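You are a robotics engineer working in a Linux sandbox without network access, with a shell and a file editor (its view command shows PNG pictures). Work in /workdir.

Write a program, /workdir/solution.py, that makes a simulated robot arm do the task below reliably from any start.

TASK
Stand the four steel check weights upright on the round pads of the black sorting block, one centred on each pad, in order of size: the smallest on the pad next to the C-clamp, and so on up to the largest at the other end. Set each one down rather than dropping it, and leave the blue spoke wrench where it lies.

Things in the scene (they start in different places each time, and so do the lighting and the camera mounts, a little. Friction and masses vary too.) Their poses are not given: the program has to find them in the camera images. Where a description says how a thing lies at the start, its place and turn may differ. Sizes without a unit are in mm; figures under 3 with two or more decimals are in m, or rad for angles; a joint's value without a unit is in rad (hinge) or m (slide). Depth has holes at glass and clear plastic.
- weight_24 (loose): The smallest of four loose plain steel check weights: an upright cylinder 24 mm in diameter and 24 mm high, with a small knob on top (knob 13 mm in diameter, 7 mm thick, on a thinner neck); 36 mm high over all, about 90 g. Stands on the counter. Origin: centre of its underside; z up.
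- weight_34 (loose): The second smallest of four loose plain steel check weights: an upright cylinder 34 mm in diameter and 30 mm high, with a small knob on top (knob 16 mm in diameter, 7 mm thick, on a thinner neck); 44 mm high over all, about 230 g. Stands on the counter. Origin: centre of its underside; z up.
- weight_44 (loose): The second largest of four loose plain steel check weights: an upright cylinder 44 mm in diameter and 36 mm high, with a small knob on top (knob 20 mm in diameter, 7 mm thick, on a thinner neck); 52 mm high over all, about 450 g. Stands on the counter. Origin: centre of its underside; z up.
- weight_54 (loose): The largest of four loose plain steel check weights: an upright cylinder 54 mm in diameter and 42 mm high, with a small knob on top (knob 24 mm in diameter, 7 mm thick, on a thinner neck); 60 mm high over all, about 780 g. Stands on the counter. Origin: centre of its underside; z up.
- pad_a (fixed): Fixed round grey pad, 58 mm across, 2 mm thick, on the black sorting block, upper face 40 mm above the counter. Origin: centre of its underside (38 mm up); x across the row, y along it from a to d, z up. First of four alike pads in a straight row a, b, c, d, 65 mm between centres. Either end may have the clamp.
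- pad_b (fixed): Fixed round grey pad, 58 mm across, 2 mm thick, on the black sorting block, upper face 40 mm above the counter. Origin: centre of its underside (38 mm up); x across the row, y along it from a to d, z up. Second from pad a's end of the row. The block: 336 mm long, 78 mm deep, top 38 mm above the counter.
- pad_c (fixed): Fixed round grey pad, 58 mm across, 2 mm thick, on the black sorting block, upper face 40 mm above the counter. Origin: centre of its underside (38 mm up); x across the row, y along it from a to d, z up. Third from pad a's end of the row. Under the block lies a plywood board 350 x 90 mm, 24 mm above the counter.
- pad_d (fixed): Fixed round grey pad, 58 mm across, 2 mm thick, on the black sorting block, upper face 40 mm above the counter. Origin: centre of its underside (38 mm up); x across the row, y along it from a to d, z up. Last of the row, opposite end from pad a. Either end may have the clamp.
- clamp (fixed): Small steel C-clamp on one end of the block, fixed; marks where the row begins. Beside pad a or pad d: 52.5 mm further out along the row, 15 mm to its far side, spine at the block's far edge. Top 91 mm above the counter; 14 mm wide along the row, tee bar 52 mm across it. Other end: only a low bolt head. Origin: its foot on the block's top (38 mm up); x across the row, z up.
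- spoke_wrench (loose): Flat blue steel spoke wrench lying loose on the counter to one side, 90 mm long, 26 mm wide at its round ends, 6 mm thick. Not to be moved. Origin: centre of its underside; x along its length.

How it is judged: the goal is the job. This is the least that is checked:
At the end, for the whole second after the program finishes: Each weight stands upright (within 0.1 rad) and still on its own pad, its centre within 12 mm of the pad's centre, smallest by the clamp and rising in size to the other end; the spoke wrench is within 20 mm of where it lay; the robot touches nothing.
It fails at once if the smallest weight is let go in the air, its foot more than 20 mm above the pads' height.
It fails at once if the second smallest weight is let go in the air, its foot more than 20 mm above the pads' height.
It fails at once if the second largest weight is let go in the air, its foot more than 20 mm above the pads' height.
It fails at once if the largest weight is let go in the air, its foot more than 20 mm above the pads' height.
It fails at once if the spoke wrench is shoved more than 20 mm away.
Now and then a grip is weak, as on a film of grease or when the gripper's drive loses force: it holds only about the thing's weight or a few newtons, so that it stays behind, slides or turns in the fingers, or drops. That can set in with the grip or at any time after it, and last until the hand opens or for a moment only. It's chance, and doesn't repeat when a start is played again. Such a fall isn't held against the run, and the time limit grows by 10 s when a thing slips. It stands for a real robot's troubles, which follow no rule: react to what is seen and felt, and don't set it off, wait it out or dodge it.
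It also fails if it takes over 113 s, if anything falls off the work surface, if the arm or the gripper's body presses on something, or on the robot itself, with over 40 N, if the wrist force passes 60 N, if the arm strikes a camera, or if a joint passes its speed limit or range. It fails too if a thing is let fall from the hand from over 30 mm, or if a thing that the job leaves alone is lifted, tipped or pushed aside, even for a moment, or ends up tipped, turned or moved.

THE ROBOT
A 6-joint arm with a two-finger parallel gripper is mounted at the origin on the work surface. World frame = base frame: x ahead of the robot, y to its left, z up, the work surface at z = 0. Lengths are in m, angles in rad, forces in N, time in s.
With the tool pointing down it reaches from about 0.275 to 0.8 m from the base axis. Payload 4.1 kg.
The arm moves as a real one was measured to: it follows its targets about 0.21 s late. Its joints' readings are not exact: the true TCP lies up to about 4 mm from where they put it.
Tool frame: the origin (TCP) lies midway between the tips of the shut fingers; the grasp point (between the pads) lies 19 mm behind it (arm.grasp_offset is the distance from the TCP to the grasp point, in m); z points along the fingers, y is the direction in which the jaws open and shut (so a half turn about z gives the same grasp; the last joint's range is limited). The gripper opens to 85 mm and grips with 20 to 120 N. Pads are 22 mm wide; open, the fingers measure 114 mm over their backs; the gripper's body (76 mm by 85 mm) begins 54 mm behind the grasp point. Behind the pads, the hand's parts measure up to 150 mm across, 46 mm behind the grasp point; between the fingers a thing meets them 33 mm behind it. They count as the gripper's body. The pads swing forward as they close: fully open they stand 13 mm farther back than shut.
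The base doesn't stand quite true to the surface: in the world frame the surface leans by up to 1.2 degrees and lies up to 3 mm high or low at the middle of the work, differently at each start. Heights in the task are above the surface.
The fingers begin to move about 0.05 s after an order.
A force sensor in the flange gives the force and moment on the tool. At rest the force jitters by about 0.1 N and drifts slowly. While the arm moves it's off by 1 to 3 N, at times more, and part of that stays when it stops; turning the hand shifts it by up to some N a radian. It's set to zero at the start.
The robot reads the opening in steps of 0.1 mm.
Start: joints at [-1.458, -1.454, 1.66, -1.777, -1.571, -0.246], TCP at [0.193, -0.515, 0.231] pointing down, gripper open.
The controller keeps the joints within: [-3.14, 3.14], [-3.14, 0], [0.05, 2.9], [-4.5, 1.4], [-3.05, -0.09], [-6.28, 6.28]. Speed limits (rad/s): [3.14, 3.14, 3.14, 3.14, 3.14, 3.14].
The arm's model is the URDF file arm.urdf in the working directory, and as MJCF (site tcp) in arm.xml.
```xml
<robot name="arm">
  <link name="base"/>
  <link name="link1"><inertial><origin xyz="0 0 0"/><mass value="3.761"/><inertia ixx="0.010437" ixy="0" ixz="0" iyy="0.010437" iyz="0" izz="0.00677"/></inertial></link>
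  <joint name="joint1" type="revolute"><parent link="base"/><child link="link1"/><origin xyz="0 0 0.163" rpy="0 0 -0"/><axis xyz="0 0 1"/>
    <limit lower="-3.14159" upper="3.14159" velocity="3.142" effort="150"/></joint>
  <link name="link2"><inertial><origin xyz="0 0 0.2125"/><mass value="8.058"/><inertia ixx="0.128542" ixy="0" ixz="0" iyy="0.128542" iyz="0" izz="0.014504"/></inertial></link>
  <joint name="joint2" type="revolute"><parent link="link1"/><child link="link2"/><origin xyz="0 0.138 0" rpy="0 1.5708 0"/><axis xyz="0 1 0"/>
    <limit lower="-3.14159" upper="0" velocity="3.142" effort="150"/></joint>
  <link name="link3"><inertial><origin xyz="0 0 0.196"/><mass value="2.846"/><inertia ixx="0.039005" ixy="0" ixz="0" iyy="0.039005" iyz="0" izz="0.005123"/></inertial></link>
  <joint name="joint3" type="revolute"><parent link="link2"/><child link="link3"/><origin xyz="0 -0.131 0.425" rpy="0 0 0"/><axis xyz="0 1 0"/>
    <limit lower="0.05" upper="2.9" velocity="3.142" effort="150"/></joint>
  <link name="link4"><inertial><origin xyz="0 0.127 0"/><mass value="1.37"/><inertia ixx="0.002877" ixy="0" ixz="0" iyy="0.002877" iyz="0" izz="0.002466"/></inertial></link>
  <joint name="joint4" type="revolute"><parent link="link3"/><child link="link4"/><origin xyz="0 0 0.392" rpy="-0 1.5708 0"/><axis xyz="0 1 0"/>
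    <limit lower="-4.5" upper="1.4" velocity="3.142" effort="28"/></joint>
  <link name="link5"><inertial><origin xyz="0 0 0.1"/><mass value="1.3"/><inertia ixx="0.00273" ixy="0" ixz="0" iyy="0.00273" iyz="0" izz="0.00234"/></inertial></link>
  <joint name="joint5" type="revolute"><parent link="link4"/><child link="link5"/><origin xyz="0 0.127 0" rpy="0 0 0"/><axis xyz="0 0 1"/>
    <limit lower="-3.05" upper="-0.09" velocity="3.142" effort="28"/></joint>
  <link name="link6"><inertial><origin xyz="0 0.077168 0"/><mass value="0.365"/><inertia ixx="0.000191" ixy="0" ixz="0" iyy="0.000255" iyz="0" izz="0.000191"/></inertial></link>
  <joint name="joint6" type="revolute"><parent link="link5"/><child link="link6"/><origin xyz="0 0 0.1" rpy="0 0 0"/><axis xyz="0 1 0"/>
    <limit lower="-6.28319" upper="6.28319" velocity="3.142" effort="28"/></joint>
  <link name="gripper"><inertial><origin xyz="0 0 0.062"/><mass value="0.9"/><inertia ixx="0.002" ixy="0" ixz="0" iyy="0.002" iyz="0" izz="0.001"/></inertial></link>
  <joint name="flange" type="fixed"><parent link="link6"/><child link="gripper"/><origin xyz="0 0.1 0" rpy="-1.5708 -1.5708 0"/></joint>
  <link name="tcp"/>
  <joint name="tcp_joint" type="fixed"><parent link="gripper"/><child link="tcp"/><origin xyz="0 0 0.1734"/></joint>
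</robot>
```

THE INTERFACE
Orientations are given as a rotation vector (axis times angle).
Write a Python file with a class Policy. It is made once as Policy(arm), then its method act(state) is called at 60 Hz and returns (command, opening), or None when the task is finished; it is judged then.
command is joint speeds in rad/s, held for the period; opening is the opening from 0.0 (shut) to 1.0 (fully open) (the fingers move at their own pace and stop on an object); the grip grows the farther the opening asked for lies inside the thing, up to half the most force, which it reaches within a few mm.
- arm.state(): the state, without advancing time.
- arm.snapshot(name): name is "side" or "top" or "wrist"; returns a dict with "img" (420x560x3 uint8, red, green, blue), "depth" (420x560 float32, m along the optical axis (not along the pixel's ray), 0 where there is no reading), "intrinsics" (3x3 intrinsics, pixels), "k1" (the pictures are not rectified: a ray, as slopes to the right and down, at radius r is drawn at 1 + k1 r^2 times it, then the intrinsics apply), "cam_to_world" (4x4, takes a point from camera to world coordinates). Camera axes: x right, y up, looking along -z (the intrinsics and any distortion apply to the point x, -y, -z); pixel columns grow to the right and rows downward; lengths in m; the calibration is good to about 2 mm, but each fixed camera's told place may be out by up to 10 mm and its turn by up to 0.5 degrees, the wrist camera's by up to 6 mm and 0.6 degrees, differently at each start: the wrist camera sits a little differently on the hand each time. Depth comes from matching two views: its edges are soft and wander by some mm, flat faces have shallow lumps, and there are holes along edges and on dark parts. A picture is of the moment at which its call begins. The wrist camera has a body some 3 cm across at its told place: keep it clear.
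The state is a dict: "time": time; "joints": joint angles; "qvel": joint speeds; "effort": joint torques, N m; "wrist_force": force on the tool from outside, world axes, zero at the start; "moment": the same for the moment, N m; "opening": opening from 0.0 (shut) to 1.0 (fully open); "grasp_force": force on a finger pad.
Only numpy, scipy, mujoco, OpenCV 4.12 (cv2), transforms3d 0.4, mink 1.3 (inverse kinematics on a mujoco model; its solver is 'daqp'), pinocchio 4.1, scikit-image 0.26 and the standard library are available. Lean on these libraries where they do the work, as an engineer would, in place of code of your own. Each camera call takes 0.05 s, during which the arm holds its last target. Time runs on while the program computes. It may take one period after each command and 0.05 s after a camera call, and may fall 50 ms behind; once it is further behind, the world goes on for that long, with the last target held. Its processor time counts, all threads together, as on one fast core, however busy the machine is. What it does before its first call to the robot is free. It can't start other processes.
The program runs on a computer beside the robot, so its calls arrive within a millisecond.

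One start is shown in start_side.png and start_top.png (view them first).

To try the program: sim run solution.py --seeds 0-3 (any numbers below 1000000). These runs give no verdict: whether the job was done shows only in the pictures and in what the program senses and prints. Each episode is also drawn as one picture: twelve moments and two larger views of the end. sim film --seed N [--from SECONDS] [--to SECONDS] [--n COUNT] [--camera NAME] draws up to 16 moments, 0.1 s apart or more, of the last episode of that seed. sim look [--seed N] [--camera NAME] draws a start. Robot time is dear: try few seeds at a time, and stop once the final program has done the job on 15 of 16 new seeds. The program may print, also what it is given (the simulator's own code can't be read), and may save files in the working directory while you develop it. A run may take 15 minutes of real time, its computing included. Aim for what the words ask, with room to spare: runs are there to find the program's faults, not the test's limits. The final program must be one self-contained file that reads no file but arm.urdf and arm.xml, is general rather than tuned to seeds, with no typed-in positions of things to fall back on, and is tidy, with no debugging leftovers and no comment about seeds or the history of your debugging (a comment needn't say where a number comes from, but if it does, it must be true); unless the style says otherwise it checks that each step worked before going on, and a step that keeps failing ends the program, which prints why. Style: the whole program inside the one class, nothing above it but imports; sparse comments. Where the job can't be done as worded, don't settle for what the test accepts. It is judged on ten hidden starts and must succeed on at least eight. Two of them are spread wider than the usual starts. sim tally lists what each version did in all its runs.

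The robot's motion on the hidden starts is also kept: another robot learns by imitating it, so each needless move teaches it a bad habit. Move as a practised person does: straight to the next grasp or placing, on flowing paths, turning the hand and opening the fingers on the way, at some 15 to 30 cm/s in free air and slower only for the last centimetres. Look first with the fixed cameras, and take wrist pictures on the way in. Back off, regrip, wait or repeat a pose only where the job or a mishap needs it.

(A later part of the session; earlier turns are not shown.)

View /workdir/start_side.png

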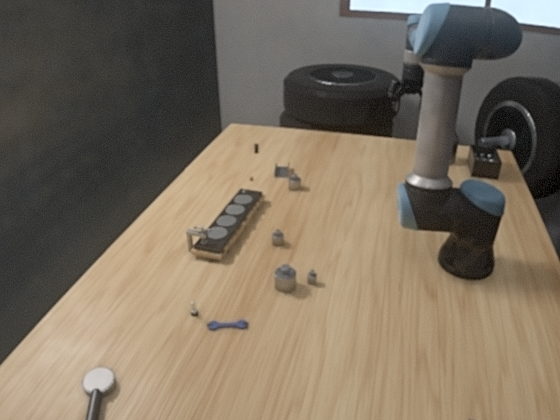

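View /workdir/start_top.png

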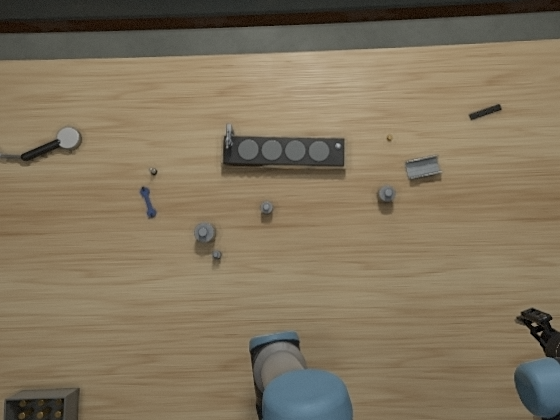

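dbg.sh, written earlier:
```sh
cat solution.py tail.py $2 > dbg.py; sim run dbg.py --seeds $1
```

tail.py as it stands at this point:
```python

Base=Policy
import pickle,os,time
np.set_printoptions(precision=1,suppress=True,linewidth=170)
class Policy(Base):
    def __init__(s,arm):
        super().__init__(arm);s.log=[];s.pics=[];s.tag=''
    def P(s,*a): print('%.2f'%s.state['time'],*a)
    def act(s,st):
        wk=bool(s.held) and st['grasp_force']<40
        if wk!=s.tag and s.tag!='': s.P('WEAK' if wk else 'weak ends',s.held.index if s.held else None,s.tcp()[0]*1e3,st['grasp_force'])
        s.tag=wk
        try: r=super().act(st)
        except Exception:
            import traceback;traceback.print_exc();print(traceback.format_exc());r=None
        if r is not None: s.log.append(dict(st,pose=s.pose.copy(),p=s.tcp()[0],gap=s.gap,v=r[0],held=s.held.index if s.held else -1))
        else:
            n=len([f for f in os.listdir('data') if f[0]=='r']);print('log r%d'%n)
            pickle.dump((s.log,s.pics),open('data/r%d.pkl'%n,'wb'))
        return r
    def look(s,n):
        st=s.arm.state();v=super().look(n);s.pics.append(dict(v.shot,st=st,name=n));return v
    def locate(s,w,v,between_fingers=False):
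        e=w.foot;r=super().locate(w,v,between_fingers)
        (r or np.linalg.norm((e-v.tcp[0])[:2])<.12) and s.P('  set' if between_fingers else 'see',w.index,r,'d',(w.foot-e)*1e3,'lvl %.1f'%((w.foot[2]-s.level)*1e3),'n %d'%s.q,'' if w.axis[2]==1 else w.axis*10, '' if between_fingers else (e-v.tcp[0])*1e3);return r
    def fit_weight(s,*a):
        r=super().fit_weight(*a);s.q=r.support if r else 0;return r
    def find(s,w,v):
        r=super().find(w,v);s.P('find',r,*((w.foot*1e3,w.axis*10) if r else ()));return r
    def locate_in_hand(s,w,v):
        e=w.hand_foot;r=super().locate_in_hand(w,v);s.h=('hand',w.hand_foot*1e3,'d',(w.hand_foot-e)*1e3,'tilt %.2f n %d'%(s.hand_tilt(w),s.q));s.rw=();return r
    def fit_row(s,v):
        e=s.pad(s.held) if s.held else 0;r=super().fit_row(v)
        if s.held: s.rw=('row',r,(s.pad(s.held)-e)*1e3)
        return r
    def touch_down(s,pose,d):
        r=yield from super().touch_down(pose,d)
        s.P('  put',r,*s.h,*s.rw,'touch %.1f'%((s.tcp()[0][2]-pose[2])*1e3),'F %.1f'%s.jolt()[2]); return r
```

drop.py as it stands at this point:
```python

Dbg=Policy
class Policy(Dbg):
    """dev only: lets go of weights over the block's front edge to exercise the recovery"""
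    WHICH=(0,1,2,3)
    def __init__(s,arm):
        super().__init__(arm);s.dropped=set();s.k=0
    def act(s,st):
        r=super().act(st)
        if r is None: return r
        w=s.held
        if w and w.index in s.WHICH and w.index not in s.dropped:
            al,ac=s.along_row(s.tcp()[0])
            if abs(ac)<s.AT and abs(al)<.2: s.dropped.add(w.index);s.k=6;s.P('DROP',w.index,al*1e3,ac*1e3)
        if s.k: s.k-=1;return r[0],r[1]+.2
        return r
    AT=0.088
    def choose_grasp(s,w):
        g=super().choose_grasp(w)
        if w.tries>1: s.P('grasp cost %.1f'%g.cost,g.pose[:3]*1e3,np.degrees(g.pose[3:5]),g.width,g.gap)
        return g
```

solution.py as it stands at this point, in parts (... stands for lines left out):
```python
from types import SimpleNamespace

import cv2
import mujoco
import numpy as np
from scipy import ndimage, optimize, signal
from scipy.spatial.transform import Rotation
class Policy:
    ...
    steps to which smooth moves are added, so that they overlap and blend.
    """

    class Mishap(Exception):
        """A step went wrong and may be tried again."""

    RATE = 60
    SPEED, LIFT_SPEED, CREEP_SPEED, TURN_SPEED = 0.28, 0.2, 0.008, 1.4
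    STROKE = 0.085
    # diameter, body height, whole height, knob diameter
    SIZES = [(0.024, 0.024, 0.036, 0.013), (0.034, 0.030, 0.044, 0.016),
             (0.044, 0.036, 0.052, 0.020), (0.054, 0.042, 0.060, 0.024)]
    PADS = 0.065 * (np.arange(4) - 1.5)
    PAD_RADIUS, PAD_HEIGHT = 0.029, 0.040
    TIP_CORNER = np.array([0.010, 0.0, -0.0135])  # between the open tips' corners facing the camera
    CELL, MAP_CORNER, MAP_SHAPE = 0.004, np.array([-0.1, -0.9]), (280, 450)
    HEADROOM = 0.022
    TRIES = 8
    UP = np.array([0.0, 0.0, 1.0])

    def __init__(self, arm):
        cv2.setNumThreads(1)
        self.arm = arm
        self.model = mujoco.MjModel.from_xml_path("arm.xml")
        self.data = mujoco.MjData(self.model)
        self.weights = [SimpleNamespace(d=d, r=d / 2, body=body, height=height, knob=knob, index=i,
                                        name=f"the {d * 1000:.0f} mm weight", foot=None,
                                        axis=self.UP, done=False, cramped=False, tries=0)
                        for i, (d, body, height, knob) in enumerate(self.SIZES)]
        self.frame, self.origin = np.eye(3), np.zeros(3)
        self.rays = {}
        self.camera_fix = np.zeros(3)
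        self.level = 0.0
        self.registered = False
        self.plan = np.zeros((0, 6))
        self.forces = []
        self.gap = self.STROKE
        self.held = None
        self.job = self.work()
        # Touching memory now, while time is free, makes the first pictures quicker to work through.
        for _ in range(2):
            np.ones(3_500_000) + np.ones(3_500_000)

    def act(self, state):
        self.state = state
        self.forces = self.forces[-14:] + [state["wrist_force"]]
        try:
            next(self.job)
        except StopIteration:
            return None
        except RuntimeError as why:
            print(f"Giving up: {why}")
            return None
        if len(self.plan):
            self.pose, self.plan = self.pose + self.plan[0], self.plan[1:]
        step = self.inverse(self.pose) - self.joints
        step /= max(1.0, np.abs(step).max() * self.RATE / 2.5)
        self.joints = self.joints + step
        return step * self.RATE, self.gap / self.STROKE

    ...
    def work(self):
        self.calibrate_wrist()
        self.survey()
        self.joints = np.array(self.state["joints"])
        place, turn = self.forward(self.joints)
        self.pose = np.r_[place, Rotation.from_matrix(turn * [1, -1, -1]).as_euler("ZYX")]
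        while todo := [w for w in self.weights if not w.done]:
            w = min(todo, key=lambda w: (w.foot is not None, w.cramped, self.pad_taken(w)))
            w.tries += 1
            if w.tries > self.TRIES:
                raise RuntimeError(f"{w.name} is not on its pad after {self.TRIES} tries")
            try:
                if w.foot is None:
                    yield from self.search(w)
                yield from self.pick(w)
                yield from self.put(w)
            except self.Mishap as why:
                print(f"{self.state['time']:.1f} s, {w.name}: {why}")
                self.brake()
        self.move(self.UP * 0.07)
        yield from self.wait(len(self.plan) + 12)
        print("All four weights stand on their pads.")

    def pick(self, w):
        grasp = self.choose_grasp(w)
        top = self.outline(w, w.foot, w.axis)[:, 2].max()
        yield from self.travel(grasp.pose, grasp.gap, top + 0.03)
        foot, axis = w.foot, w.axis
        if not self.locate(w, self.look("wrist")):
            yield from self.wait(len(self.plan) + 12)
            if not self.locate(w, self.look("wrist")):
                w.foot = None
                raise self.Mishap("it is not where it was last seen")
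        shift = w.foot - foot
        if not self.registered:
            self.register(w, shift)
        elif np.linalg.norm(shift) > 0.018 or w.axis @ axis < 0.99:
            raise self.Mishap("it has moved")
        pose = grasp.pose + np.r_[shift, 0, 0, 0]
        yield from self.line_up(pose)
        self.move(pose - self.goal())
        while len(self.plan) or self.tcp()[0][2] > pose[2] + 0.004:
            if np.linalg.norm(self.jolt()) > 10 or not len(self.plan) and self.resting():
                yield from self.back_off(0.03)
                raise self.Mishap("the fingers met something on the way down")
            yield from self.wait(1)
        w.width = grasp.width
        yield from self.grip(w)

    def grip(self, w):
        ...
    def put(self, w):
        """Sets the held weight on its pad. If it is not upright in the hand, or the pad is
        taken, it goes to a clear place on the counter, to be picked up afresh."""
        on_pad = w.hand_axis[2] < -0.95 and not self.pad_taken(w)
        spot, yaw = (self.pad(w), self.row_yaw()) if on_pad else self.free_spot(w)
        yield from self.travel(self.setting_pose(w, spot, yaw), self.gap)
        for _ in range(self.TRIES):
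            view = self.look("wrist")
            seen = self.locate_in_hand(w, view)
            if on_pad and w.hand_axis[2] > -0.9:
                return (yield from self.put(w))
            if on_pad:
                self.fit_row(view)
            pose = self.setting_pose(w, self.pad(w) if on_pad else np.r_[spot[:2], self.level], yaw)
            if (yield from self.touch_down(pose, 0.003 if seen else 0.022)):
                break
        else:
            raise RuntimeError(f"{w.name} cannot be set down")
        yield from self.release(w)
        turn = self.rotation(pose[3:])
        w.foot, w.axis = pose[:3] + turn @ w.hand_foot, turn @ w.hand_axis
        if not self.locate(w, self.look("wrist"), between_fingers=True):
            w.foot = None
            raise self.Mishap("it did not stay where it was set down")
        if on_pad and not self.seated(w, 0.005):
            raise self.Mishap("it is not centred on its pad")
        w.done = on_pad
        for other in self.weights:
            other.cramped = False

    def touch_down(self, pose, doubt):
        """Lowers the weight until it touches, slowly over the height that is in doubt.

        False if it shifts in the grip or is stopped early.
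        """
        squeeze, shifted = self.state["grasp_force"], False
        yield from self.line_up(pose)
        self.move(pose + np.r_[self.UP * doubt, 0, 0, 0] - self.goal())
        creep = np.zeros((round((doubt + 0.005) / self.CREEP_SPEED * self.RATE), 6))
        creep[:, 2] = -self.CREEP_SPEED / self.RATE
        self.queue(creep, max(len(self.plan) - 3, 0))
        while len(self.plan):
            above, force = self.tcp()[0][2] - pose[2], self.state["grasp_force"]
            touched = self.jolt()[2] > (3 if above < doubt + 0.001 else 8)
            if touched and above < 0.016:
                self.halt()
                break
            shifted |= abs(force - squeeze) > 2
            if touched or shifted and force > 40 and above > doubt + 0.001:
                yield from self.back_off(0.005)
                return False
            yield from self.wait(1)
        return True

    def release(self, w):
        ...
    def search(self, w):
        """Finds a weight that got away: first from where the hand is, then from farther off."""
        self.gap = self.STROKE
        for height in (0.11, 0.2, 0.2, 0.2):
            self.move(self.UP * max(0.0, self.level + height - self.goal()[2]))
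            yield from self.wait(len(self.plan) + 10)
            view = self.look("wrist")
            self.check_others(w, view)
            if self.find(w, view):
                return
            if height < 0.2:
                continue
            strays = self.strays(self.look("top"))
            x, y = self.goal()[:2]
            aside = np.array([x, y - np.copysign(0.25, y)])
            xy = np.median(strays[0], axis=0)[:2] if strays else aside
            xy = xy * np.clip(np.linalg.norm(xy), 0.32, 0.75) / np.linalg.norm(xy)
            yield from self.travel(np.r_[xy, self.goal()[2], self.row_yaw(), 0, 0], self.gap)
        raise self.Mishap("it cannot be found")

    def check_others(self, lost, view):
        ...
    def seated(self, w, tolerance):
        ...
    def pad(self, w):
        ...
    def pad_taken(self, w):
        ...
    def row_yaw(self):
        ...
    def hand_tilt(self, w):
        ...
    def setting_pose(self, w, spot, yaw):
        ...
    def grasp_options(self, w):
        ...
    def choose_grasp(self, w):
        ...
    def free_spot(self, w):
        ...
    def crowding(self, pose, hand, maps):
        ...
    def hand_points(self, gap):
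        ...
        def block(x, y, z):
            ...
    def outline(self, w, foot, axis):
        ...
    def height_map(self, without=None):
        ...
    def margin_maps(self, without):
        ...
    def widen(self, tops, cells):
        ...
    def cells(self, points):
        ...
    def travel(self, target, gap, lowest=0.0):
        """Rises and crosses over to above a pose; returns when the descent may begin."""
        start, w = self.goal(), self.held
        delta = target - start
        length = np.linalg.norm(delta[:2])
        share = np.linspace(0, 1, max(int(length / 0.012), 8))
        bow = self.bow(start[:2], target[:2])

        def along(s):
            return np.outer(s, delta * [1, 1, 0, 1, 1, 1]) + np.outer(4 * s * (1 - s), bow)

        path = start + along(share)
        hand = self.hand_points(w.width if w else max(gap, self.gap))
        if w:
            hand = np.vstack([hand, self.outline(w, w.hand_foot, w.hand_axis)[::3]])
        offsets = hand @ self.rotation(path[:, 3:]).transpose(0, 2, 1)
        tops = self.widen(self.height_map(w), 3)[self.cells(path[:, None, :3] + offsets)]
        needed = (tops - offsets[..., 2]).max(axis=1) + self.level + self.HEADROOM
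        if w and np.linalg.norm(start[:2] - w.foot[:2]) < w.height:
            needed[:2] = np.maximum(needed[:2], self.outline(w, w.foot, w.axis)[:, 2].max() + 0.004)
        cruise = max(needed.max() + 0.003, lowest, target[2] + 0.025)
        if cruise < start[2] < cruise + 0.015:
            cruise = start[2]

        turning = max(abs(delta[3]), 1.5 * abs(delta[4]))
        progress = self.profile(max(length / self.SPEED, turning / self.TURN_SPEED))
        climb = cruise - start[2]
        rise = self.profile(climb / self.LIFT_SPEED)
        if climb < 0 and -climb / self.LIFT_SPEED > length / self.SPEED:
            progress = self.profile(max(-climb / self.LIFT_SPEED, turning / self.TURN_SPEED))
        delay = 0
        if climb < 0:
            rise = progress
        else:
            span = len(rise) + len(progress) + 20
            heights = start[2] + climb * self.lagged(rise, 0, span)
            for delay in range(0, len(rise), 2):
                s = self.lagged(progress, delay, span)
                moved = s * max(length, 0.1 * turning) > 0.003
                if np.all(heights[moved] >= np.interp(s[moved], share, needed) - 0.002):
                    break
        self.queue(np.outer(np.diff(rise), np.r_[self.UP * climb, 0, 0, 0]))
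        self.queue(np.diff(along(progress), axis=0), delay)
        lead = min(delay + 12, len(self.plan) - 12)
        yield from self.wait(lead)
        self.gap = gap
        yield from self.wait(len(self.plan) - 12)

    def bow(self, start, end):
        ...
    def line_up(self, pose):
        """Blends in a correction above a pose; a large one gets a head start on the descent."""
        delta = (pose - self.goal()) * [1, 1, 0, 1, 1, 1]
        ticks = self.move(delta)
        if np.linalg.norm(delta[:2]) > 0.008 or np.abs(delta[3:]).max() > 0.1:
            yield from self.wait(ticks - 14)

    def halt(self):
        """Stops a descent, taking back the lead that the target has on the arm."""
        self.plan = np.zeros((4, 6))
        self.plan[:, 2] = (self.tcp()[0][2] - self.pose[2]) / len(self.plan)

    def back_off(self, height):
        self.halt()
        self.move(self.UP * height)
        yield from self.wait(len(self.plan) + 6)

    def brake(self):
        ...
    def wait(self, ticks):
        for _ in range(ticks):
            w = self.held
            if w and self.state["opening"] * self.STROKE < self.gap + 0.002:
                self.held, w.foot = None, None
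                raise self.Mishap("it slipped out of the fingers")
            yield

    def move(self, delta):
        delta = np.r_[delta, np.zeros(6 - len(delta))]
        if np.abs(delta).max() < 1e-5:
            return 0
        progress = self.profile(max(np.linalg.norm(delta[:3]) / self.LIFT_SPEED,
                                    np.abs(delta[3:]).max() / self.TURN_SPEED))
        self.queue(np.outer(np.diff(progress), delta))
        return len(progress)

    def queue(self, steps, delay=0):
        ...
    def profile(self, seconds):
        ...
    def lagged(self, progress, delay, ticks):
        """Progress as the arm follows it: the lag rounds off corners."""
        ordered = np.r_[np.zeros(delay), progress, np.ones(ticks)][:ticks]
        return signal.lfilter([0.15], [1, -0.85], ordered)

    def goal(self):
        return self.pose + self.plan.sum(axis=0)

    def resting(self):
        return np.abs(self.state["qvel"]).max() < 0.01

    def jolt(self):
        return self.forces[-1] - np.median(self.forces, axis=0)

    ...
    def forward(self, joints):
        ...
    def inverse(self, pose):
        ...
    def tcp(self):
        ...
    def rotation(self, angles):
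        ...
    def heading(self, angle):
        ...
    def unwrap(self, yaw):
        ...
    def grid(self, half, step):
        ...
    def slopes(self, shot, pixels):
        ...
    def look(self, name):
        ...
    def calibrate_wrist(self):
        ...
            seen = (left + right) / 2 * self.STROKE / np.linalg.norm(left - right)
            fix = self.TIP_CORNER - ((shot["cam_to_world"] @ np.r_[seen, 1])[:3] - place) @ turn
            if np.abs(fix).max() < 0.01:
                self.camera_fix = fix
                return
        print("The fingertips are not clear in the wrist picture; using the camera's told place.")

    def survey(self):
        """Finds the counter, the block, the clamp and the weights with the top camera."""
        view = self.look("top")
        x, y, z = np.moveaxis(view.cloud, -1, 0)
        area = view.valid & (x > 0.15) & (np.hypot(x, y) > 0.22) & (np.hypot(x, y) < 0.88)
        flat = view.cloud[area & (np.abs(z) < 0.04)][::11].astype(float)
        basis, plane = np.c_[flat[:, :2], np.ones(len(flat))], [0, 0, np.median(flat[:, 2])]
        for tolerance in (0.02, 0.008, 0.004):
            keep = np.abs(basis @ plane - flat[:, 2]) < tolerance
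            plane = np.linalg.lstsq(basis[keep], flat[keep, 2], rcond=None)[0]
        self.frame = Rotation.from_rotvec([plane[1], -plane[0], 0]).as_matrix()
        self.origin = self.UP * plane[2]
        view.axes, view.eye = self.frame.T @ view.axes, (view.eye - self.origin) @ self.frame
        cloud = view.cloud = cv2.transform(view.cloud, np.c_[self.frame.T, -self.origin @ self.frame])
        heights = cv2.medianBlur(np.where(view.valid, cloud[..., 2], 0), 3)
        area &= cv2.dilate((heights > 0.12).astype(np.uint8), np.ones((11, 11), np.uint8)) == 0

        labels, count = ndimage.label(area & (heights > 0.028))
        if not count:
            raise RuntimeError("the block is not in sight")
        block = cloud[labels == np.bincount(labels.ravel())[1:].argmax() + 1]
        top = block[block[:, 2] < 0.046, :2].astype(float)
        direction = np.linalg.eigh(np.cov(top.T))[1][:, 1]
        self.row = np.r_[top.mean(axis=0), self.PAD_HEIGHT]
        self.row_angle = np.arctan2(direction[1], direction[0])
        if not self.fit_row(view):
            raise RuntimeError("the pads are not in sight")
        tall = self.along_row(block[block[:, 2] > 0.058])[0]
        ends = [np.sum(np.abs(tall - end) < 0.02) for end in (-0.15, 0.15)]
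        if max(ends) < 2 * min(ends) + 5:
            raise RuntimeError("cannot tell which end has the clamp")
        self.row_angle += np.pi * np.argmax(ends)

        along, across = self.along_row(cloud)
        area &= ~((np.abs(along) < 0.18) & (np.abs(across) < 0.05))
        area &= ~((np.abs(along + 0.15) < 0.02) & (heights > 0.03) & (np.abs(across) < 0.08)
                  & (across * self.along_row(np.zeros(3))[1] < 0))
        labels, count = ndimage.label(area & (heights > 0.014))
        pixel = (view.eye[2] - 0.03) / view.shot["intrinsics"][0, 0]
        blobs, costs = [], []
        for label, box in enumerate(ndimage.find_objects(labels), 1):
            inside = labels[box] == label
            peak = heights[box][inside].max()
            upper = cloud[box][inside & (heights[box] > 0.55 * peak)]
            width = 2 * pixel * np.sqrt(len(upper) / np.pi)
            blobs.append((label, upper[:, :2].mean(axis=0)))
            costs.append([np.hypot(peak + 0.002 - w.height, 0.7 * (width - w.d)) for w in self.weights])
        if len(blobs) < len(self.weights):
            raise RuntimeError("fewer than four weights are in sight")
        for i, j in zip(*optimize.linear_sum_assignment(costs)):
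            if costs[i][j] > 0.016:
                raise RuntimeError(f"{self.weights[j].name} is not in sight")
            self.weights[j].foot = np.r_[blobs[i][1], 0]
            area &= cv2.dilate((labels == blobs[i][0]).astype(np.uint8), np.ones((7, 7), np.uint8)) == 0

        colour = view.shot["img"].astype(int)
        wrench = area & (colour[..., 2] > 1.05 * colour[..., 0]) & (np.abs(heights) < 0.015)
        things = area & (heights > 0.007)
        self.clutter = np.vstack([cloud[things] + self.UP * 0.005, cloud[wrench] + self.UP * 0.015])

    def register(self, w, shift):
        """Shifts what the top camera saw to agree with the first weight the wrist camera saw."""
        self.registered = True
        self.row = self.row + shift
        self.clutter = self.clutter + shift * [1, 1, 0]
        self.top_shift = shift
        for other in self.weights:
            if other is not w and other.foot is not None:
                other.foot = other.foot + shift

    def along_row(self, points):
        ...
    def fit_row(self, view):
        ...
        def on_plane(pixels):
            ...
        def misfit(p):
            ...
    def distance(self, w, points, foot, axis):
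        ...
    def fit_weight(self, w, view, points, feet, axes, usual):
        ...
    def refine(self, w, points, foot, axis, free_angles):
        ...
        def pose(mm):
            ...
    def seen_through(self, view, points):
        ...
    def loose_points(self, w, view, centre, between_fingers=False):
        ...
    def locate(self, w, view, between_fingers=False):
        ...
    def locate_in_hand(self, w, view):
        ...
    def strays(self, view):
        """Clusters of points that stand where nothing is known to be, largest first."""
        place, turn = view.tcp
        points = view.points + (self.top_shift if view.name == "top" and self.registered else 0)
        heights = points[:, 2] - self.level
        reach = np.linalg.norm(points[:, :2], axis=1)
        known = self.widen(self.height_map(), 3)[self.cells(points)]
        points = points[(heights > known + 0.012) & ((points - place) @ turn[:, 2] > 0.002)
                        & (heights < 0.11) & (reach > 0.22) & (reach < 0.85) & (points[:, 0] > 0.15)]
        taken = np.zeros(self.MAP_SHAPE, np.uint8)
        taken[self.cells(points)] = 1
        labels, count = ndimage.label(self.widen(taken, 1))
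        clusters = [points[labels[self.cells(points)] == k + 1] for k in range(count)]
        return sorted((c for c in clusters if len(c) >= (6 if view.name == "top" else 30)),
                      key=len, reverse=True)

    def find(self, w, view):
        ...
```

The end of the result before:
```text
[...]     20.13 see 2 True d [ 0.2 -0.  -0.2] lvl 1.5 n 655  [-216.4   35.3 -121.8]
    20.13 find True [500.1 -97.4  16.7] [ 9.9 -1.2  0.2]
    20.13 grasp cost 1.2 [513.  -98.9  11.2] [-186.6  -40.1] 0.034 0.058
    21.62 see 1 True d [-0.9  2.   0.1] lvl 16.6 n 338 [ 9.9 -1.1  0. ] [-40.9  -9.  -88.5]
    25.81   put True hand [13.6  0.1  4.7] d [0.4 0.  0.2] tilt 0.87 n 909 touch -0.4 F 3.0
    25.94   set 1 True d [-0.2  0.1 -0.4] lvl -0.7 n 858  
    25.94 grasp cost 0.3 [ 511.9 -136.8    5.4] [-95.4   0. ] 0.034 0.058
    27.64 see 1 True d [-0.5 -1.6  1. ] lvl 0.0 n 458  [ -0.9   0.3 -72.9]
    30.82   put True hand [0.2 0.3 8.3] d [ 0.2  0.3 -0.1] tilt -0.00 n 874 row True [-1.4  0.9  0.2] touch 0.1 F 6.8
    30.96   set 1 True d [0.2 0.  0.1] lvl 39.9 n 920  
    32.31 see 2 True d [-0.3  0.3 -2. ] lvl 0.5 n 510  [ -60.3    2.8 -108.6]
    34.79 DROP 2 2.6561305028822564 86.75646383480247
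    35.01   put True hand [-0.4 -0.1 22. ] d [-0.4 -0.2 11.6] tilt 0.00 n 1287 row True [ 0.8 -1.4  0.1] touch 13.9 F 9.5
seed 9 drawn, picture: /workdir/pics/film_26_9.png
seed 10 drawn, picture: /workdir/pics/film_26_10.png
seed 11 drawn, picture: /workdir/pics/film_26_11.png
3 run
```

```bash
cd /workdir; cat > e3.py <<'E'
exec(open('ed.py').read())
rep("HEADROOM = 0.022","HEADROOM = 0.026")
rep("        self.forces = []\n","        self.forces, self.squeezes = deque(maxlen=15), deque(maxlen=8)\n")
rep("from types import","from collections import deque\nfrom types import")
rep("""        self.forces = self.forces[-14:] + [state["wrist_force"]]
""","""        self.forces.append(state["wrist_force"])
        self.squeezes.append(state["grasp_force"])
""")
rep("            seen = self.locate_in_hand(w, view)\n","            sure = self.locate_in_hand(w, view) and self.steady_grip()\n")
rep("self.touch_down(pose, 0.003 if seen else 0.022))","self.touch_down(pose, sure))")
fn('touch_down','''
    def touch_down(self, pose, sure):
        """Lowers the weight until it touches, slowly over the height that is in doubt.

        False if the grip changes on the way or the weight is stopped early.
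        """
        doubt, speed = (0.003, 0.008) if sure else (0.024, 0.016)
        self.line_up(pose)
        self.move(pose + np.r_[self.UP * doubt, 0, 0, 0] - self.goal(), self.head_start)
        creep = np.zeros((round((doubt + 0.005) / speed * self.RATE), 6))
        creep[:, 2] = -speed / self.RATE
        self.queue(creep, max(len(self.plan) - 3, 0))
        while len(self.plan):
            above = self.tcp()[0][2] - pose[2]
            slow = above < doubt + 0.001
            touched = self.jolt()[2] > (3 if slow else 8)
            if touched and above < 0.016:
                self.plan = self.plan[:0]
                self.halt()
                break
            if touched or sure and not slow and not self.steady_grip():
                yield from self.back_off(0.005)
                return False
            yield from self.wait(1)
        return True
''')
rep("""        self.line_up(pose)
        self.move(pose + np.r_[self.UP * doubt, 0, 0, 0] - self.goal(), self.head_start)
""","""        self.approach(pose + np.r_[self.UP * doubt, 0, 0, 0])
""")
rep("""        yield from self.line_up(pose)
        self.move(pose - self.goal())
""","""        self.approach(pose)
""")
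fn('line_up','''
    def approach(self, pose):
        """Comes down to a pose. A large sideways correction gets a head start on the descent."""
        across = (pose - self.goal()) * [1, 1, 0, 1, 1, 1]
        ticks = self.move(across)
        large = np.linalg.norm(across[:2]) > 0.008 or np.abs(across[3:]).max() > 0.1
        self.move(pose - self.goal(), max(ticks - 14, 0) if large else 0)
''')
rep("def move(self, delta):","def move(self, delta, delay=0):")
rep("self.queue(np.outer(np.diff(progress), delta))","self.queue(np.outer(np.diff(progress), delta), delay)")
fn('halt','''
    def halt(self):
        """Stops a descent, taking back the lead that the target has on the arm."""
        self.plan[:, 2] = 0
        self.queue(np.tile(np.r_[self.UP * (self.tcp()[0][2] - self.pose[2]) / 4, 0, 0, 0], (4, 1)))
''')
rep("    def resting(self):","""    def steady_grip(self):
        return min(self.squeezes) > 40 and np.ptp(self.squeezes) < 2

    def resting(self):""")
rep("SPEED, LIFT_SPEED, CREEP_SPEED, TURN_SPEED = 0.28, 0.2, 0.008, 1.4","SPEED, LIFT_SPEED, TURN_SPEED = 0.28, 0.2, 1.4")
rep("""        self.gap = self.STROKE
        for height in""","""        self.gap = max(self.gap, w.d + 0.012)
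        for height in""")
rep("""                    yield from self.search(w)
                yield from self.pick(w)
                yield from self.put(w)
""","""                    yield from self.search(w)
                    w.done = self.seated(w, 0.004)
                if not w.done:
                    yield from self.pick(w)
                    yield from self.put(w)
""")
rep("""        self.calibrate_wrist()
        self.survey()
""","""        self.calibrate_wrist()
        for tries_left in (2, 1, 0):
            try:
                self.survey()
                break
            except self.Mishap as why:
                if not tries_left:
                    raise RuntimeError(why) from None
""")
a=s.index("    def survey(");b=s.index("    def register(")
s=s[:a]+s[a:b].replace("RuntimeError","self.Mishap").replace("""        view = self.look("top")\n""","""        self.frame, self.origin = np.eye(3), np.zeros(3)\n        view = self.look("top")\n""")+s[b:]
rep("""        self.weights = [SimpleNamespace(d=d, r=d / 2, body=body, height=height, knob=knob, index=i,
                                        name=f"the {d * 1000:.0f} mm weight", foot=None,
                                        axis=self.UP, done=False, cramped=False, tries=0)
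                        for i, (d, body, height, knob) in enumerate(self.SIZES)]
""","""        self.weights = [
            SimpleNamespace(index=i, name=f"the {d * 1000:.0f} mm weight", d=d, r=d / 2, body=body,
                            height=height, knob=knob, foot=None, axis=self.UP, width=d,
                            hand_foot=None, hand_axis=None, done=False, cramped=False, tries=0)
            for i, (d, body, height, knob) in enumerate(self.SIZES)]
        self.row = self.row_angle = self.clutter = None
        self.state = self.joints = self.pose = None
""")
rep("""        self.registered = False
""","""        self.registered, self.top_shift = False, np.zeros(3)
""")
rep("""        self.registered = True
""","""        self.registered, self.top_shift = True, shift
""")
rep("        self.top_shift = shift\n","")
rep('view.name == "top" and self.registered else','view.name == "top" else')
open('solution.py','w').write(s)
s=open('tail.py').read()
s=s.replace("(s.log,s.pics)","(s.log,[])").replace(";s.pics.append(dict(v.shot,st=st,name=n))","")
open('tail.py','w').write(s)
s=open('drop.py').read()
s=s.replace("abs(ac)<s.AT and abs(al)<.2","np.linalg.norm((s.tcp()[0]-s.pad(w))[:2])<(.02,.06,.088,.035)[w.index]").replace("s.k=6","s.k=(4,5,6,5)[w.index]")
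open('slide.py','w').write(s)
E
python e3.py; sh dbg.sh 11-12 slide.py
```

```text
seed 11: stopped at 23.27 s: the force at the wrist passed 60 N (23.27 s, 0.24 s of it while the program computed)
  peaks (forces smoothed over 0.04 s; joint_speed as a share of its limit): {'wrist_N': 65.06, 'joint_speed': 0.28}
  printed:
    2.63 see 0 True d [ 8.  -3.  -1.6] lvl -0.2 n 99  [ 28.7  53.2 -95.5]
    5.10 DROP 0 -88.35474124827026 15.835397556622103
    5.15 WEAK 0 [658.1 -81.9  72.2] 20.164870619773865
    5.3 s, the 24 mm weight: it slipped out of the fingers
    5.33 weak ends None [665.9 -87.7  66. ] 0.1350233657285571
    5.88 see 2 True d [1.8 1.6 3.1] lvl 1.8 n 608  [-226.2   75.5 -107.1]
    5.88 find True [663.4 -85.7  39.7] [ 0.  0. 10.]
    5.88 grasp cost 0.0 [663.4 -85.7  47.7] [-95.7   0. ] 0.024 0.048
    6.10 see 0 True d [-0.5 -0.2 -0.2] lvl 39.8 n 192  [ -5.4   3.5 -69.4]
    8.35   put True hand [0.2 0.5 8.9] d [0.2 0.4 0.3] tilt 0.00 n 445 row True [-1.7  2.8  0.1] touch -0.3 F 5.5
    8.48   set 0 True d [ 0.2  0.1 -0.1] lvl 39.9 n 441  
    10.13 see 1 True d [-3.9  0.2  0.3] lvl -0.0 n 233  [ -33.6  -49.3 -121.4]
    11.75 WEAK 1 [ 491.9 -345.9    8. ] 22.678136229515076
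    12.0 s, the 34 mm weight: it slipped out of the fingers
    12.02 weak ends None [ 492.4 -345.4   34.5] 0.0
    12.50 see 2 True d [ 0.   1.2 -0.1] lvl 2.8 n 315  [ -62.1  308.5 -102.7]
    12.50 find True [ 493.8 -343.6   -1.5] [ 0.  0. 10.]
    12.50 grasp cost 0.3 [ 493.8 -343.6    6.5] [-125.7    0. ] 0.034 0.058
    12.82 see 1 True d [-0.3  0.7  0. ] lvl -0.1 n 254  [ -12.6  -23.1 -108.3]
    15.76 DROP 1 -73.3556887942841 16.152167014239065
    15.81 WEAK 1 [658.2 -50.2 127. ] 14.006369411945343
    16.0 s, the 34 mm weight: it slipped out of the fingers
    16.01 weak ends None [669.7 -27.8 127.1] 0.0
    16.38 see 0 True d [-3.   0.9  0.2] lvl 40.1 n 131  [ -5.6 -66.4 -92.6]
    16.38 see 2 True d [ 0.2 -1.2 -0.2] lvl 1.4 n 628  [-228.2    8.9 -130.8]
    16.38 find True [668.3 -30.3  39.7] [ 0.  0. 10.]
    16.38 grasp cost 0.0 [668.3 -30.3  47.7] [-95.2   0. ] 0.034 0.058
    16.61 see 1 True d [-0.2 -0.1  0. ] lvl 39.9 n 305  [ -4.4 -10.8 -93.2]
    18.93   put True hand [-0.2  0.   8.9] d [-0.1 -0.2  0.3] tilt -0.00 n 922 row True [ 0.  -1.5  0.3] touch -0.1 F 6.4
    19.06   set 1 True d [-0.1 -0.1 -0.2] lvl 39.9 n 907  
    20.44 see 2 True d [-0.7 -0.1 -2.2] lvl 0.3 n 504  [ -59.9    3.2 -112.6]
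    22.98 DROP 2 4.1381734260847365 82.14867227652555
    23.02 WEAK 2 [607.9  25.2  76.7] 10.644557476043701
seed 12: ran (41.36 s, 0.42 s of it while the program computed)
  peaks (forces smoothed over 0.04 s; joint_speed as a share of its limit): {'wrist_N': 28.03, 'joint_speed': 0.51}
  printed:
    3.08 see 0 True d [-3.6 -4.2  1.1] lvl -0.6 n 176  [ 27.4  54.  -94.6]
    4.52 WEAK 0 [549.8 140.1  17.7] 37.59466588497162
    5.47 DROP 0 -83.21886102929824 11.90349251199549
    5.7 s, the 24 mm weight: it slipped out of the fingers
    5.70 weak ends None [607.7 -43.3  76.8] 0.14212373178452253
    6.28 see 1 True d [ 4.  -1.9  0.3] lvl -0.8 n 259  [ -64.8  105.5 -106.4]
    6.28 find True [608.8 -42.7  42. ] [ 0.  0. 10.]
    7.33 see 1 True d [-2.4  1.  -0. ] lvl -0.5 n 274  [ -17.5   29.3 -110.6]
    9.54 DROP 1 -30.048084889514314 59.096459216270965
    9.59 WEAK 1 [588.2  37.1  76.5] 13.227228820323944
    9.84   put True hand [ 3.7 13.  33.6] d [ 3.7 13.  25.1] tilt -0.05 n 528 row True [-0.1 -0.2 -0.2] touch 0.3 F 28.4
    9.84 weak ends None [617.4  23.2  78.2] 11.873300950974226
    10.03   set 1 False d [0. 0. 0.] lvl 42.7 n 0 [ 1.5 -0.7  9.9] 
    10.0 s, the 34 mm weight: it did not stay where it was set down
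    10.62 see 0 True d [ 1.5 -0.4  0.3] lvl 40.4 n 190  [-23.5 -57.6 -65.7]
    10.62 find True [589.2  32.5  17.3] [-8.8  4.2  2.1]
    10.62 grasp cost 6.1 [577.8  37.9  15.1] [-205.5   39.3] 0.034 0.058
    12.03 see 1 True d [-2.9  2.1 -0.2] lvl 15.9 n 658 [-9.   4.4  0.2] [ -0.4  -0.7 -92.1]
    12.0 s, the 34 mm weight: it has moved
    12.03 grasp cost 2.8 [574.7  40.2  12. ] [-205.9   42.9] 0.034 0.058
    12.32 see 1 True d [-0.2 -0.2  0. ] lvl 15.9 n 662 [-9.   4.4  0.3] [  6.7  -3.1 -90.1]
    16.49   put True hand [-12.9   0.5   5.5] d [-0.3  0.5  0.2] tilt -0.80 n 790 touch 1.0 F 4.6
    16.62   set 1 True d [ 0.1 -0.9  0.6] lvl 0.1 n 772  
    16.62 grasp cost 0.4 [494.6  79.2  11.6] [-114.5    0. ] 0.034 0.058
    18.39 see 1 True d [-0.4 -0.8 -1.4] lvl -0.1 n 347  [  0.6  -0.7 -73.4]
    21.36   put True hand [0.3 0.4 8.9] d [0.3 0.3 0.4] tilt 0.00 n 986 row True [-0.1 -0.   0.1] touch -0.2 F 7.4
    21.49   set 1 True d [-0.1 -0.  -0.1] lvl 39.8 n 1019  
    23.26 see 2 True d [ 4.4 -5.9  3. ] lvl 0.5 n 503  [ -39.7  -44.9 -120.9]
    26.66 DROP 2 -49.366275581272475 17.58845768624033
    26.71 WEAK 2 [620.4  16.  134. ] 9.657165259122849
    27.0 s, the 44 mm weight: it slipped out of the fingers
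    26.98 weak ends None [653.   59.9 133.6] 0.0
    27.46 see 0 True d [ 0.3 -0.9  0.1] lvl 40.9 n 265  [ -50.7 -111.6  -69.5]
    27.46 see 1 True d [1.3 0.7 0.1] lvl 40.5 n 454  [-26.1 -55.4 -70. ]
    27.46 find True [674.8  90.   93. ] [-2.4  1.4 -9.6]
    27.46 grasp cost 1.1 [674.3  90.2  64.4] [-29.9 -32.9] 0.044 0.068
    28.81 see 2 False d [0. 0. 0.] lvl 91.5 n 0 [-2.4  1.4 -9.6] [  1.7   3.9 -37.1]
    29.26 see 2 False d [0. 0. 0.] lvl 91.7 n 0 [-2.4  1.4 -9.6] [  0.5  -0.  -38.2]
    29.3 s, the 44 mm weight: it is not where it was last seen
    29.48 see 0 True d [-0.4  1.1 -0.4] lvl 40.6 n 235  [ -63.8 -134.1  -89. ]
    29.48 see 1 True d [-0.7  0.1 -0. ] lvl 40.6 n 267  [-38.1 -76.4 -89.4]
    29.48 find True [762.1  50.2   1.3] [ 0.  0. 10.]
    29.48 grasp cost 0.7 [762.1  50.2  11.3] [-44.5   0. ] 0.044 0.068
    30.39 see 2 True d [ 0.8  2.8 -0.3] lvl 0.1 n 520  [ 28.2 -14.2 -97.7]
    33.66   put True hand [ 0.7  0.4 10.8] d [0.9 0.5 0.2] tilt -0.00 n 1691 row True [-0.1  0.1 -0.2] touch 0.1 F 5.0
    33.79   set 2 True d [ 0.1  0.1 -0. ] lvl 39.8 n 1744  
    35.09 see 3 True d [ 3.1 -9.   2. ] lvl 0.4 n 893  [ -27.6  -53.2 -120.5]
    38.51 DROP 3 64.9304472707365 -0.23824278536334342
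    38.56 WEAK 3 [679.3 109.1 140.6] 13.757506906986237
    38.8 s, the 54 mm weight: it slipped out of the fingers
    38.76 weak ends None [687.  125.6 140.3] 0.0
    39.12 see 1 True d [-1.2 -0.2  0. ] lvl 41.1 n 439  [ -53.3 -114.5 -104. ]
    39.12 see 2 True d [-0.1 -2.9  0.1] lvl 40.6 n 597  [ -26.6  -56.  -104.5]
    39.12 find True [688.  128.1  40.8] [ 0.  0. 10.]
    All four weights stand on their pads.
    log r10
seed 11 drawn, picture: /workdir/pics/film_28_11.png
seed 12 drawn, picture: /workdir/pics/film_28_12.png
2 run
```

```bash
cd /workdir; sim film --seed 11 --from 22.75 --to 23.27 --n 6 --camera wrist; cp $(ls -t pics/part* | head -1) pics/m.png
```

View /workdir/pics/m.png

```text
picture: /workdir/pics/part_2_11.png
```

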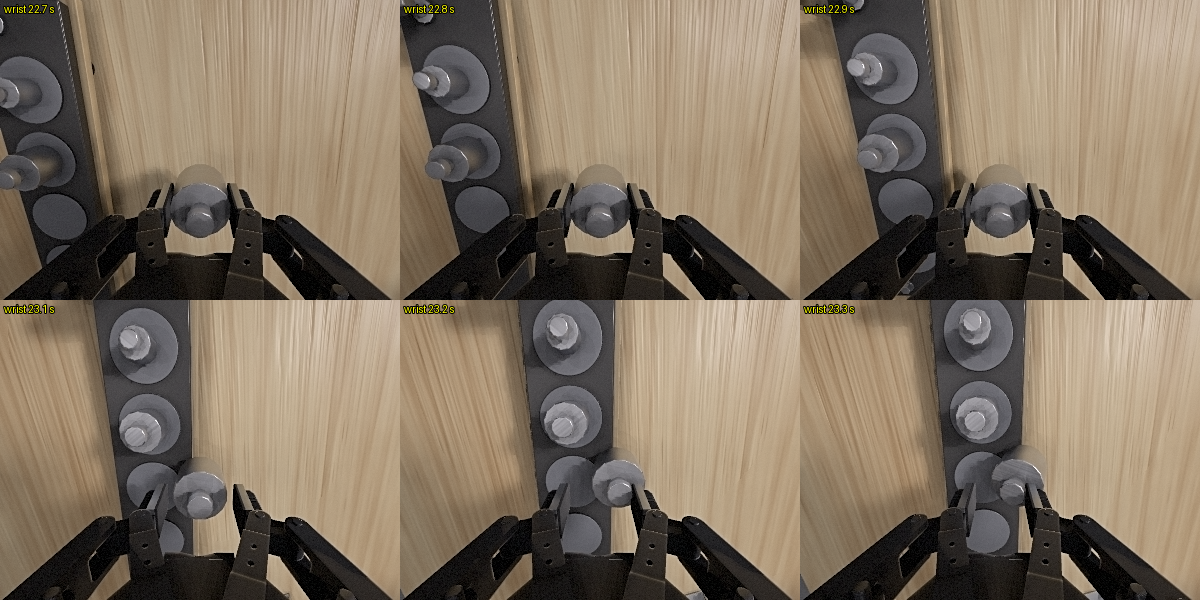

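```bash
cd /workdir; cat > e4.py <<'E'
exec(open('ed.py').read())
rep("""        if w and np.linalg.norm(start[:2] - w.foot[:2]) < w.height:
            needed[:2] = np.maximum(needed[:2], self.outline(w, w.foot, w.axis)[:, 2].max() + 0.004)
""","""        if w:
            # The fingertips stay above the weight's own height, so that they cannot jam on it.
            ground = np.minimum((tops * (offsets[..., 2] < 0.01)).max(axis=1), self.PAD_HEIGHT)
            needed = np.maximum(needed, self.level + ground + w.height + 0.005)
""")
open('solution.py','w').write(s)
E
python e4.py; sh dbg.sh 11-13 slide.py | grep -v "see [0-3] True"
```

```text
seed 11: ran (46.08 s, 0.29 s of it while the program computed)
  peaks (forces smoothed over 0.04 s; joint_speed as a share of its limit): {'wrist_N': 19.87, 'joint_speed': 0.61}
  printed:
    5.07 DROP 0 -88.23917281201636 16.128953358118473
    5.12 WEAK 0 [658.  -82.   78.8] 20.319053828716278
    5.3 s, the 24 mm weight: it slipped out of the fingers
    5.30 weak ends None [666.2 -87.8  71.9] 0.04598402534611523
    5.82 find True [664.2 -86.2  39.7] [ 0.  0. 10.]
    5.82 grasp cost 0.0 [664.2 -86.2  47.7] [-95.4   0. ] 0.024 0.048
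    8.33   put True hand [0.4 0.5 8.9] d [0.4 0.4 0.5] tilt 0.00 n 429 row True [-1.9  3.1  0.1] touch -0.2 F 5.7
    8.47   set 0 True d [ 0.1  0.1 -0.2] lvl 39.9 n 429  
    13.28 DROP 1 -73.12274268186259 16.71309011268736
    13.33 WEAK 1 [657.9 -50.1 127.1] 14.368726462125778
    13.5 s, the 34 mm weight: it slipped out of the fingers
    13.53 weak ends None [669.6 -27.8 127.2] 0.0
    13.90 find True [667.7 -30.4  39.7] [ 0.  0. 10.]
    13.90 grasp cost 0.0 [667.7 -30.4  47.7] [-95.4   0. ] 0.034 0.058
    16.62   put True hand [0.2 0.1 9. ] d [ 0.3 -0.2  0.4] tilt -0.00 n 893 row True [-0.7 -1.2  0.2] touch -0.1 F 6.3
    16.75   set 1 True d [-0.2  0.2 -0.1] lvl 39.9 n 887  
    20.63 DROP 2 4.040684498616824 82.04729603894297
    20.68 WEAK 2 [607.8  25.2  97.2] 10.628982782363892
    20.9 s, the 44 mm weight: it slipped out of the fingers
    20.95 weak ends None [662.8  38.6  96.6] 0.0
    21.50 find True [614.9   4.2  22. ] [-9.8  2.   0. ]
    21.50 grasp cost 1.7 [601.1   7.   14.9] [-11.5 -43.6] 0.044 0.068
    27.48   put True hand [14.4  0.   4.6] d [-0.4 -0.1 -0.3] tilt 0.81 n 1551 touch 0.1 F 4.0
    27.61   set 2 True d [ 0.4 -0.4 -0.5] lvl -0.3 n 1467  
    27.61 grasp cost 0.2 [482.3   3.6   7.9] [-95.2   0. ] 0.044 0.068
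    30.34 WEAK 2 [480.5   2.9  10.2] 32.068355083465576
    30.6 s, the 44 mm weight: it slipped out of the fingers
    30.59 weak ends None [481.5   2.9  39. ] 0.0
    31.07 find True [478.7   2.8  -1.1] [ 0.  0. 10.]
    31.07 grasp cost 0.0 [478.7   2.8   8.9] [-95.2   0. ] 0.044 0.068
    34.62   put True hand [ 0.1 -0.3 10.9] d [ 0.1 -0.3  0.5] tilt 0.00 n 1546 row True [-0.1 -0.1  0.1] touch 0.0 F 6.6
    34.76   set 2 True d [-0.3  0.  -0. ] lvl 39.9 n 1562  
    40.23 DROP 3 115.64216254807265 27.25046286431639
    40.27 WEAK 3 [667.6 121.1 103.7] 15.037098973989487
    40.5 s, the 54 mm weight: it slipped out of the fingers
    40.48 weak ends None [682.6 109.4 102.4] 0.0
    40.96 find True [679.4 111.9  40. ] [ 0.  0. 10.]
    40.96 grasp cost 0.0 [679.4 111.9  58. ] [-95.7   0. ] 0.054 0.078
    43.76   put True hand [-0.2  0.  19.2] d [-0.2 -0.6  0.3] tilt 0.00 n 2182 row True [-1.4  1.3  0.2] touch -0.0 F 7.1
    43.89   set 3 True d [-0.1 -0.  -0.2] lvl 39.9 n 2205  
    All four weights stand on their pads.
    log r12
seed 12: ran (52.14 s, 0.34 s of it while the program computed)
  peaks (forces smoothed over 0.04 s; joint_speed as a share of its limit): {'wrist_N': 23.59, 'joint_speed': 0.65}
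  printed:
    5.40 DROP 0 -82.2725171440882 9.605130232900219
    5.45 WEAK 0 [607.3 -33.1  82.7] 19.98711258172989
    5.6 s, the 24 mm weight: it slipped out of the fingers
    5.63 weak ends None [608.3 -42.9  74.4] 0.32781033776700497
    6.15 find True [610.7 -41.8  41.8] [ 0.  0. 10.]
    6.15 grasp cost 0.0 [610.7 -41.8  49.8] [-114.6    0. ] 0.024 0.048
    8.71   put True hand [-0.1  0.5  8.6] d [-0.1  0.5  0.2] tilt -0.00 n 485 row True [0.2 0.8 0.5] touch -0.4 F 6.3
    8.84   set 0 True d [ 0.3 -0.1 -0.4] lvl 39.6 n 474  
    12.36 DROP 1 -30.5200067473435 57.94155336828765
    12.41 WEAK 1 [589.3  37.1  91.1] 13.535647541284561
    12.7 s, the 34 mm weight: it slipped out of the fingers
    12.66 weak ends None [617.7  23.   91.8] 0.0
    13.14 find True [585.9  36.2  18. ] [-8.8  4.8  0. ]
    13.14 grasp cost 3.1 [574.7  42.3  12.6] [-28.6 -43.8] 0.034 0.058
    18.97   put True hand [13.   0.1  5.1] d [ 0.4  0.1 -0.2] tilt 0.81 n 1084 touch 0.7 F 5.9
    19.10   set 1 True d [0.3 0.  0.1] lvl -0.1 n 975  
    19.10 grasp cost 0.3 [415.5  82.3   9.8] [-114.5    0. ] 0.034 0.058
    23.95   put True hand [0.4 0.3 8.2] d [ 0.4  0.3 -0.2] tilt 0.00 n 1021 row True [-0.2 -0.   0.2] touch -0.3 F 6.9
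    24.08   set 1 True d [-0.1  0.  -0.2] lvl 39.8 n 1021  
    29.33 DROP 2 -53.53194577307252 18.156815054350922
    29.38 WEAK 2 [618.3  12.5 133.9] 9.563367515802383
    29.6 s, the 44 mm weight: it slipped out of the fingers
    29.65 weak ends None [652.1  58.4 133.8] 0.0
    30.13 find False
    31.19 find True [488.  148.4  22.6] [ 3.2 -9.5 -0. ]
    31.19 grasp cost 0.6 [492.5 135.   15.3] [-71.3  43.4] 0.044 0.068
    32.3 s, the 44 mm weight: it has moved
    32.30 grasp cost 0.4 [455.9 124.1  15.8] [-71.7  43.2] 0.044 0.068
    36.63   put True hand [-15.    1.5   4.9] d [-0.1  1.5  0.1] tilt -0.81 n 1491 touch 0.4 F 6.8
    36.77   set 2 True d [ 0.3 -0.   0.2] lvl -0.2 n 1497  
    36.77 grasp cost 0.0 [455.7 124.1  13.6] [-114.4    0. ] 0.044 0.068
    41.53   put True hand [-2.   0.8 11. ] d [-2.   0.9  0.5] tilt 0.00 n 1705 row True [-0.1 -0.3  0. ] touch -0.3 F 6.4
    41.67   set 2 True d [-0.2 -0.2 -0.3] lvl 39.8 n 1748  
    46.27 DROP 3 64.63636802274048 -0.25120224187572676
    46.32 WEAK 3 [679.5 108.7 140.9] 14.157788157463074
    46.5 s, the 54 mm weight: it slipped out of the fingers
    46.52 weak ends None [687.6 126.  140.6] 0.0
    46.88 find True [684.2 126.1  40.5] [ 0.  0. 10.]
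    46.88 grasp cost 0.0 [684.2 126.1  58.5] [-114.5    0. ] 0.054 0.078
    49.83   put True hand [ 0.2  0.5 18.9] d [0.1 1.3 0.2] tilt -0.00 n 2387 row True [-0.7  0.5 -0.2] touch 0.0 F 5.6
    49.96   set 3 True d [ 0.1 -0.3 -0.2] lvl 39.9 n 2404  
    All four weights stand on their pads.
    log r11
seed 13: ran (45.12 s, 0.38 s of it while the program computed)
  peaks (forces smoothed over 0.04 s; joint_speed as a share of its limit): {'wrist_N': 15.37, 'joint_speed': 0.56}
  printed:
    5.07 DROP 0 -80.38825467235013 -9.24075926684146
    5.12 WEAK 0 [613.8 164.1  73.3] 20.17538219690323
    5.3 s, the 24 mm weight: it slipped out of the fingers
    5.30 weak ends None [616.4 173.9  66.7] 0.0
    5.82 find True [617.7 173.9  30.2] [ 0.  0. 10.]
    5.82 grasp cost 0.0 [617.7 173.9  38.2] [-77.3   0. ] 0.024 0.048
    8.33   put True hand [-0.   0.1  8.7] d [-0.   0.1  0.3] tilt 0.00 n 480 row True [ 0.3  0.4 -0.7] touch -0.4 F 6.1
    8.47   set 0 True d [ 0.2  0.1 -0.4] lvl 39.6 n 459  
    11.32 WEAK 1 [451.2   8.5   2.4] 31.447502374649048
    11.6 s, the 34 mm weight: it slipped out of the fingers
    11.55 weak ends None [453.2   9.3  29.4] 0.0
    12.03 find True [451.3   8.3  -7.9] [ 0.  0. 10.]
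    12.03 grasp cost 0.0 [451.3   8.3   0.1] [-77.3   0. ] 0.034 0.058
    14.55 DROP 1 -13.101110925960956 -55.2778854595231
    14.65 WEAK 1 [600.9  95.6  81.7] 14.421446174383163
    14.8 s, the 34 mm weight: it slipped out of the fingers
    14.85 weak ends None [623.3 109.5  81.6] 0.0
    15.33 find True [614.1 105.   30.6] [ 0.  0. 10.]
    15.33 grasp cost 0.0 [614.1 105.   38.6] [-77.1   0. ] 0.034 0.058
    18.10   put True hand [-0.9 -0.   9. ] d [-0.8 -0.3  0.4] tilt -0.00 n 966 row True [ 1.5  0.3 -0.4] touch -0.7 F 6.3
    18.23   set 1 True d [-0.1  0.  -0.8] lvl 39.7 n 976  
    23.23 DROP 2 92.33491677797792 -59.28240761330852
    23.28 WEAK 2 [607.5  -8.4  89.7] 11.000743210315704
    23.6 s, the 44 mm weight: it slipped out of the fingers
    23.55 weak ends None [637.2  37.9  89.2] 0.0
    24.13 find True [560.9 -24.3  13.8] [-9.9 -1.3  0.2]
    24.13 grasp cost 1.1 [546.9 -26.1   6.9] [  7.3 -43.1] 0.044 0.068
    29.64   put True hand [15.3  0.7  4.4] d [ 0.5  0.6 -0.5] tilt 0.80 n 1762 touch 0.3 F 3.7
    29.77   set 2 True d [0.9 0.2 0. ] lvl 0.0 n 1647  
    29.77 grasp cost 0.1 [509.3 -24.1   1.1] [-77.7   0. ] 0.044 0.068
    34.42   put True hand [-0.4  0.5 10.5] d [-0.4  0.5  0.1] tilt 0.00 n 1675 row True [ 0.1 -0.2  0.4] touch -1.2 F 6.6
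    34.56   set 2 True d [ 0.3  0.2 -1.2] lvl 39.7 n 1710  
    39.23 DROP 3 65.23850060134136 -5.267568388766019
    39.27 WEAK 3 [649.9   9.9 129.6] 14.384764283895493
    39.5 s, the 54 mm weight: it slipped out of the fingers
    39.48 weak ends None [657.3  -8.2 129.4] 0.0
    39.84 find True [649.5  -8.7  30.4] [ 0.  0. 10.]
    39.84 grasp cost 0.0 [649.5  -8.7  48.4] [-77.8   0. ] 0.054 0.078
    42.80   put True hand [-0.6  0.5 19.5] d [-0.5 -0.4  0.2] tilt -0.00 n 2314 row True [-0.1  1.3  0.2] touch -0.1 F 4.1
    42.93   set 3 True d [-0.6  0.1 -0.4] lvl 39.7 n 2313  
    All four weights stand on their pads.
    log r13
seed 11 drawn, picture: /workdir/pics/film_31_11.png
seed 12 drawn, picture: /workdir/pics/film_31_12.png
seed 13 drawn, picture: /workdir/pics/film_31_13.png
3 run
```

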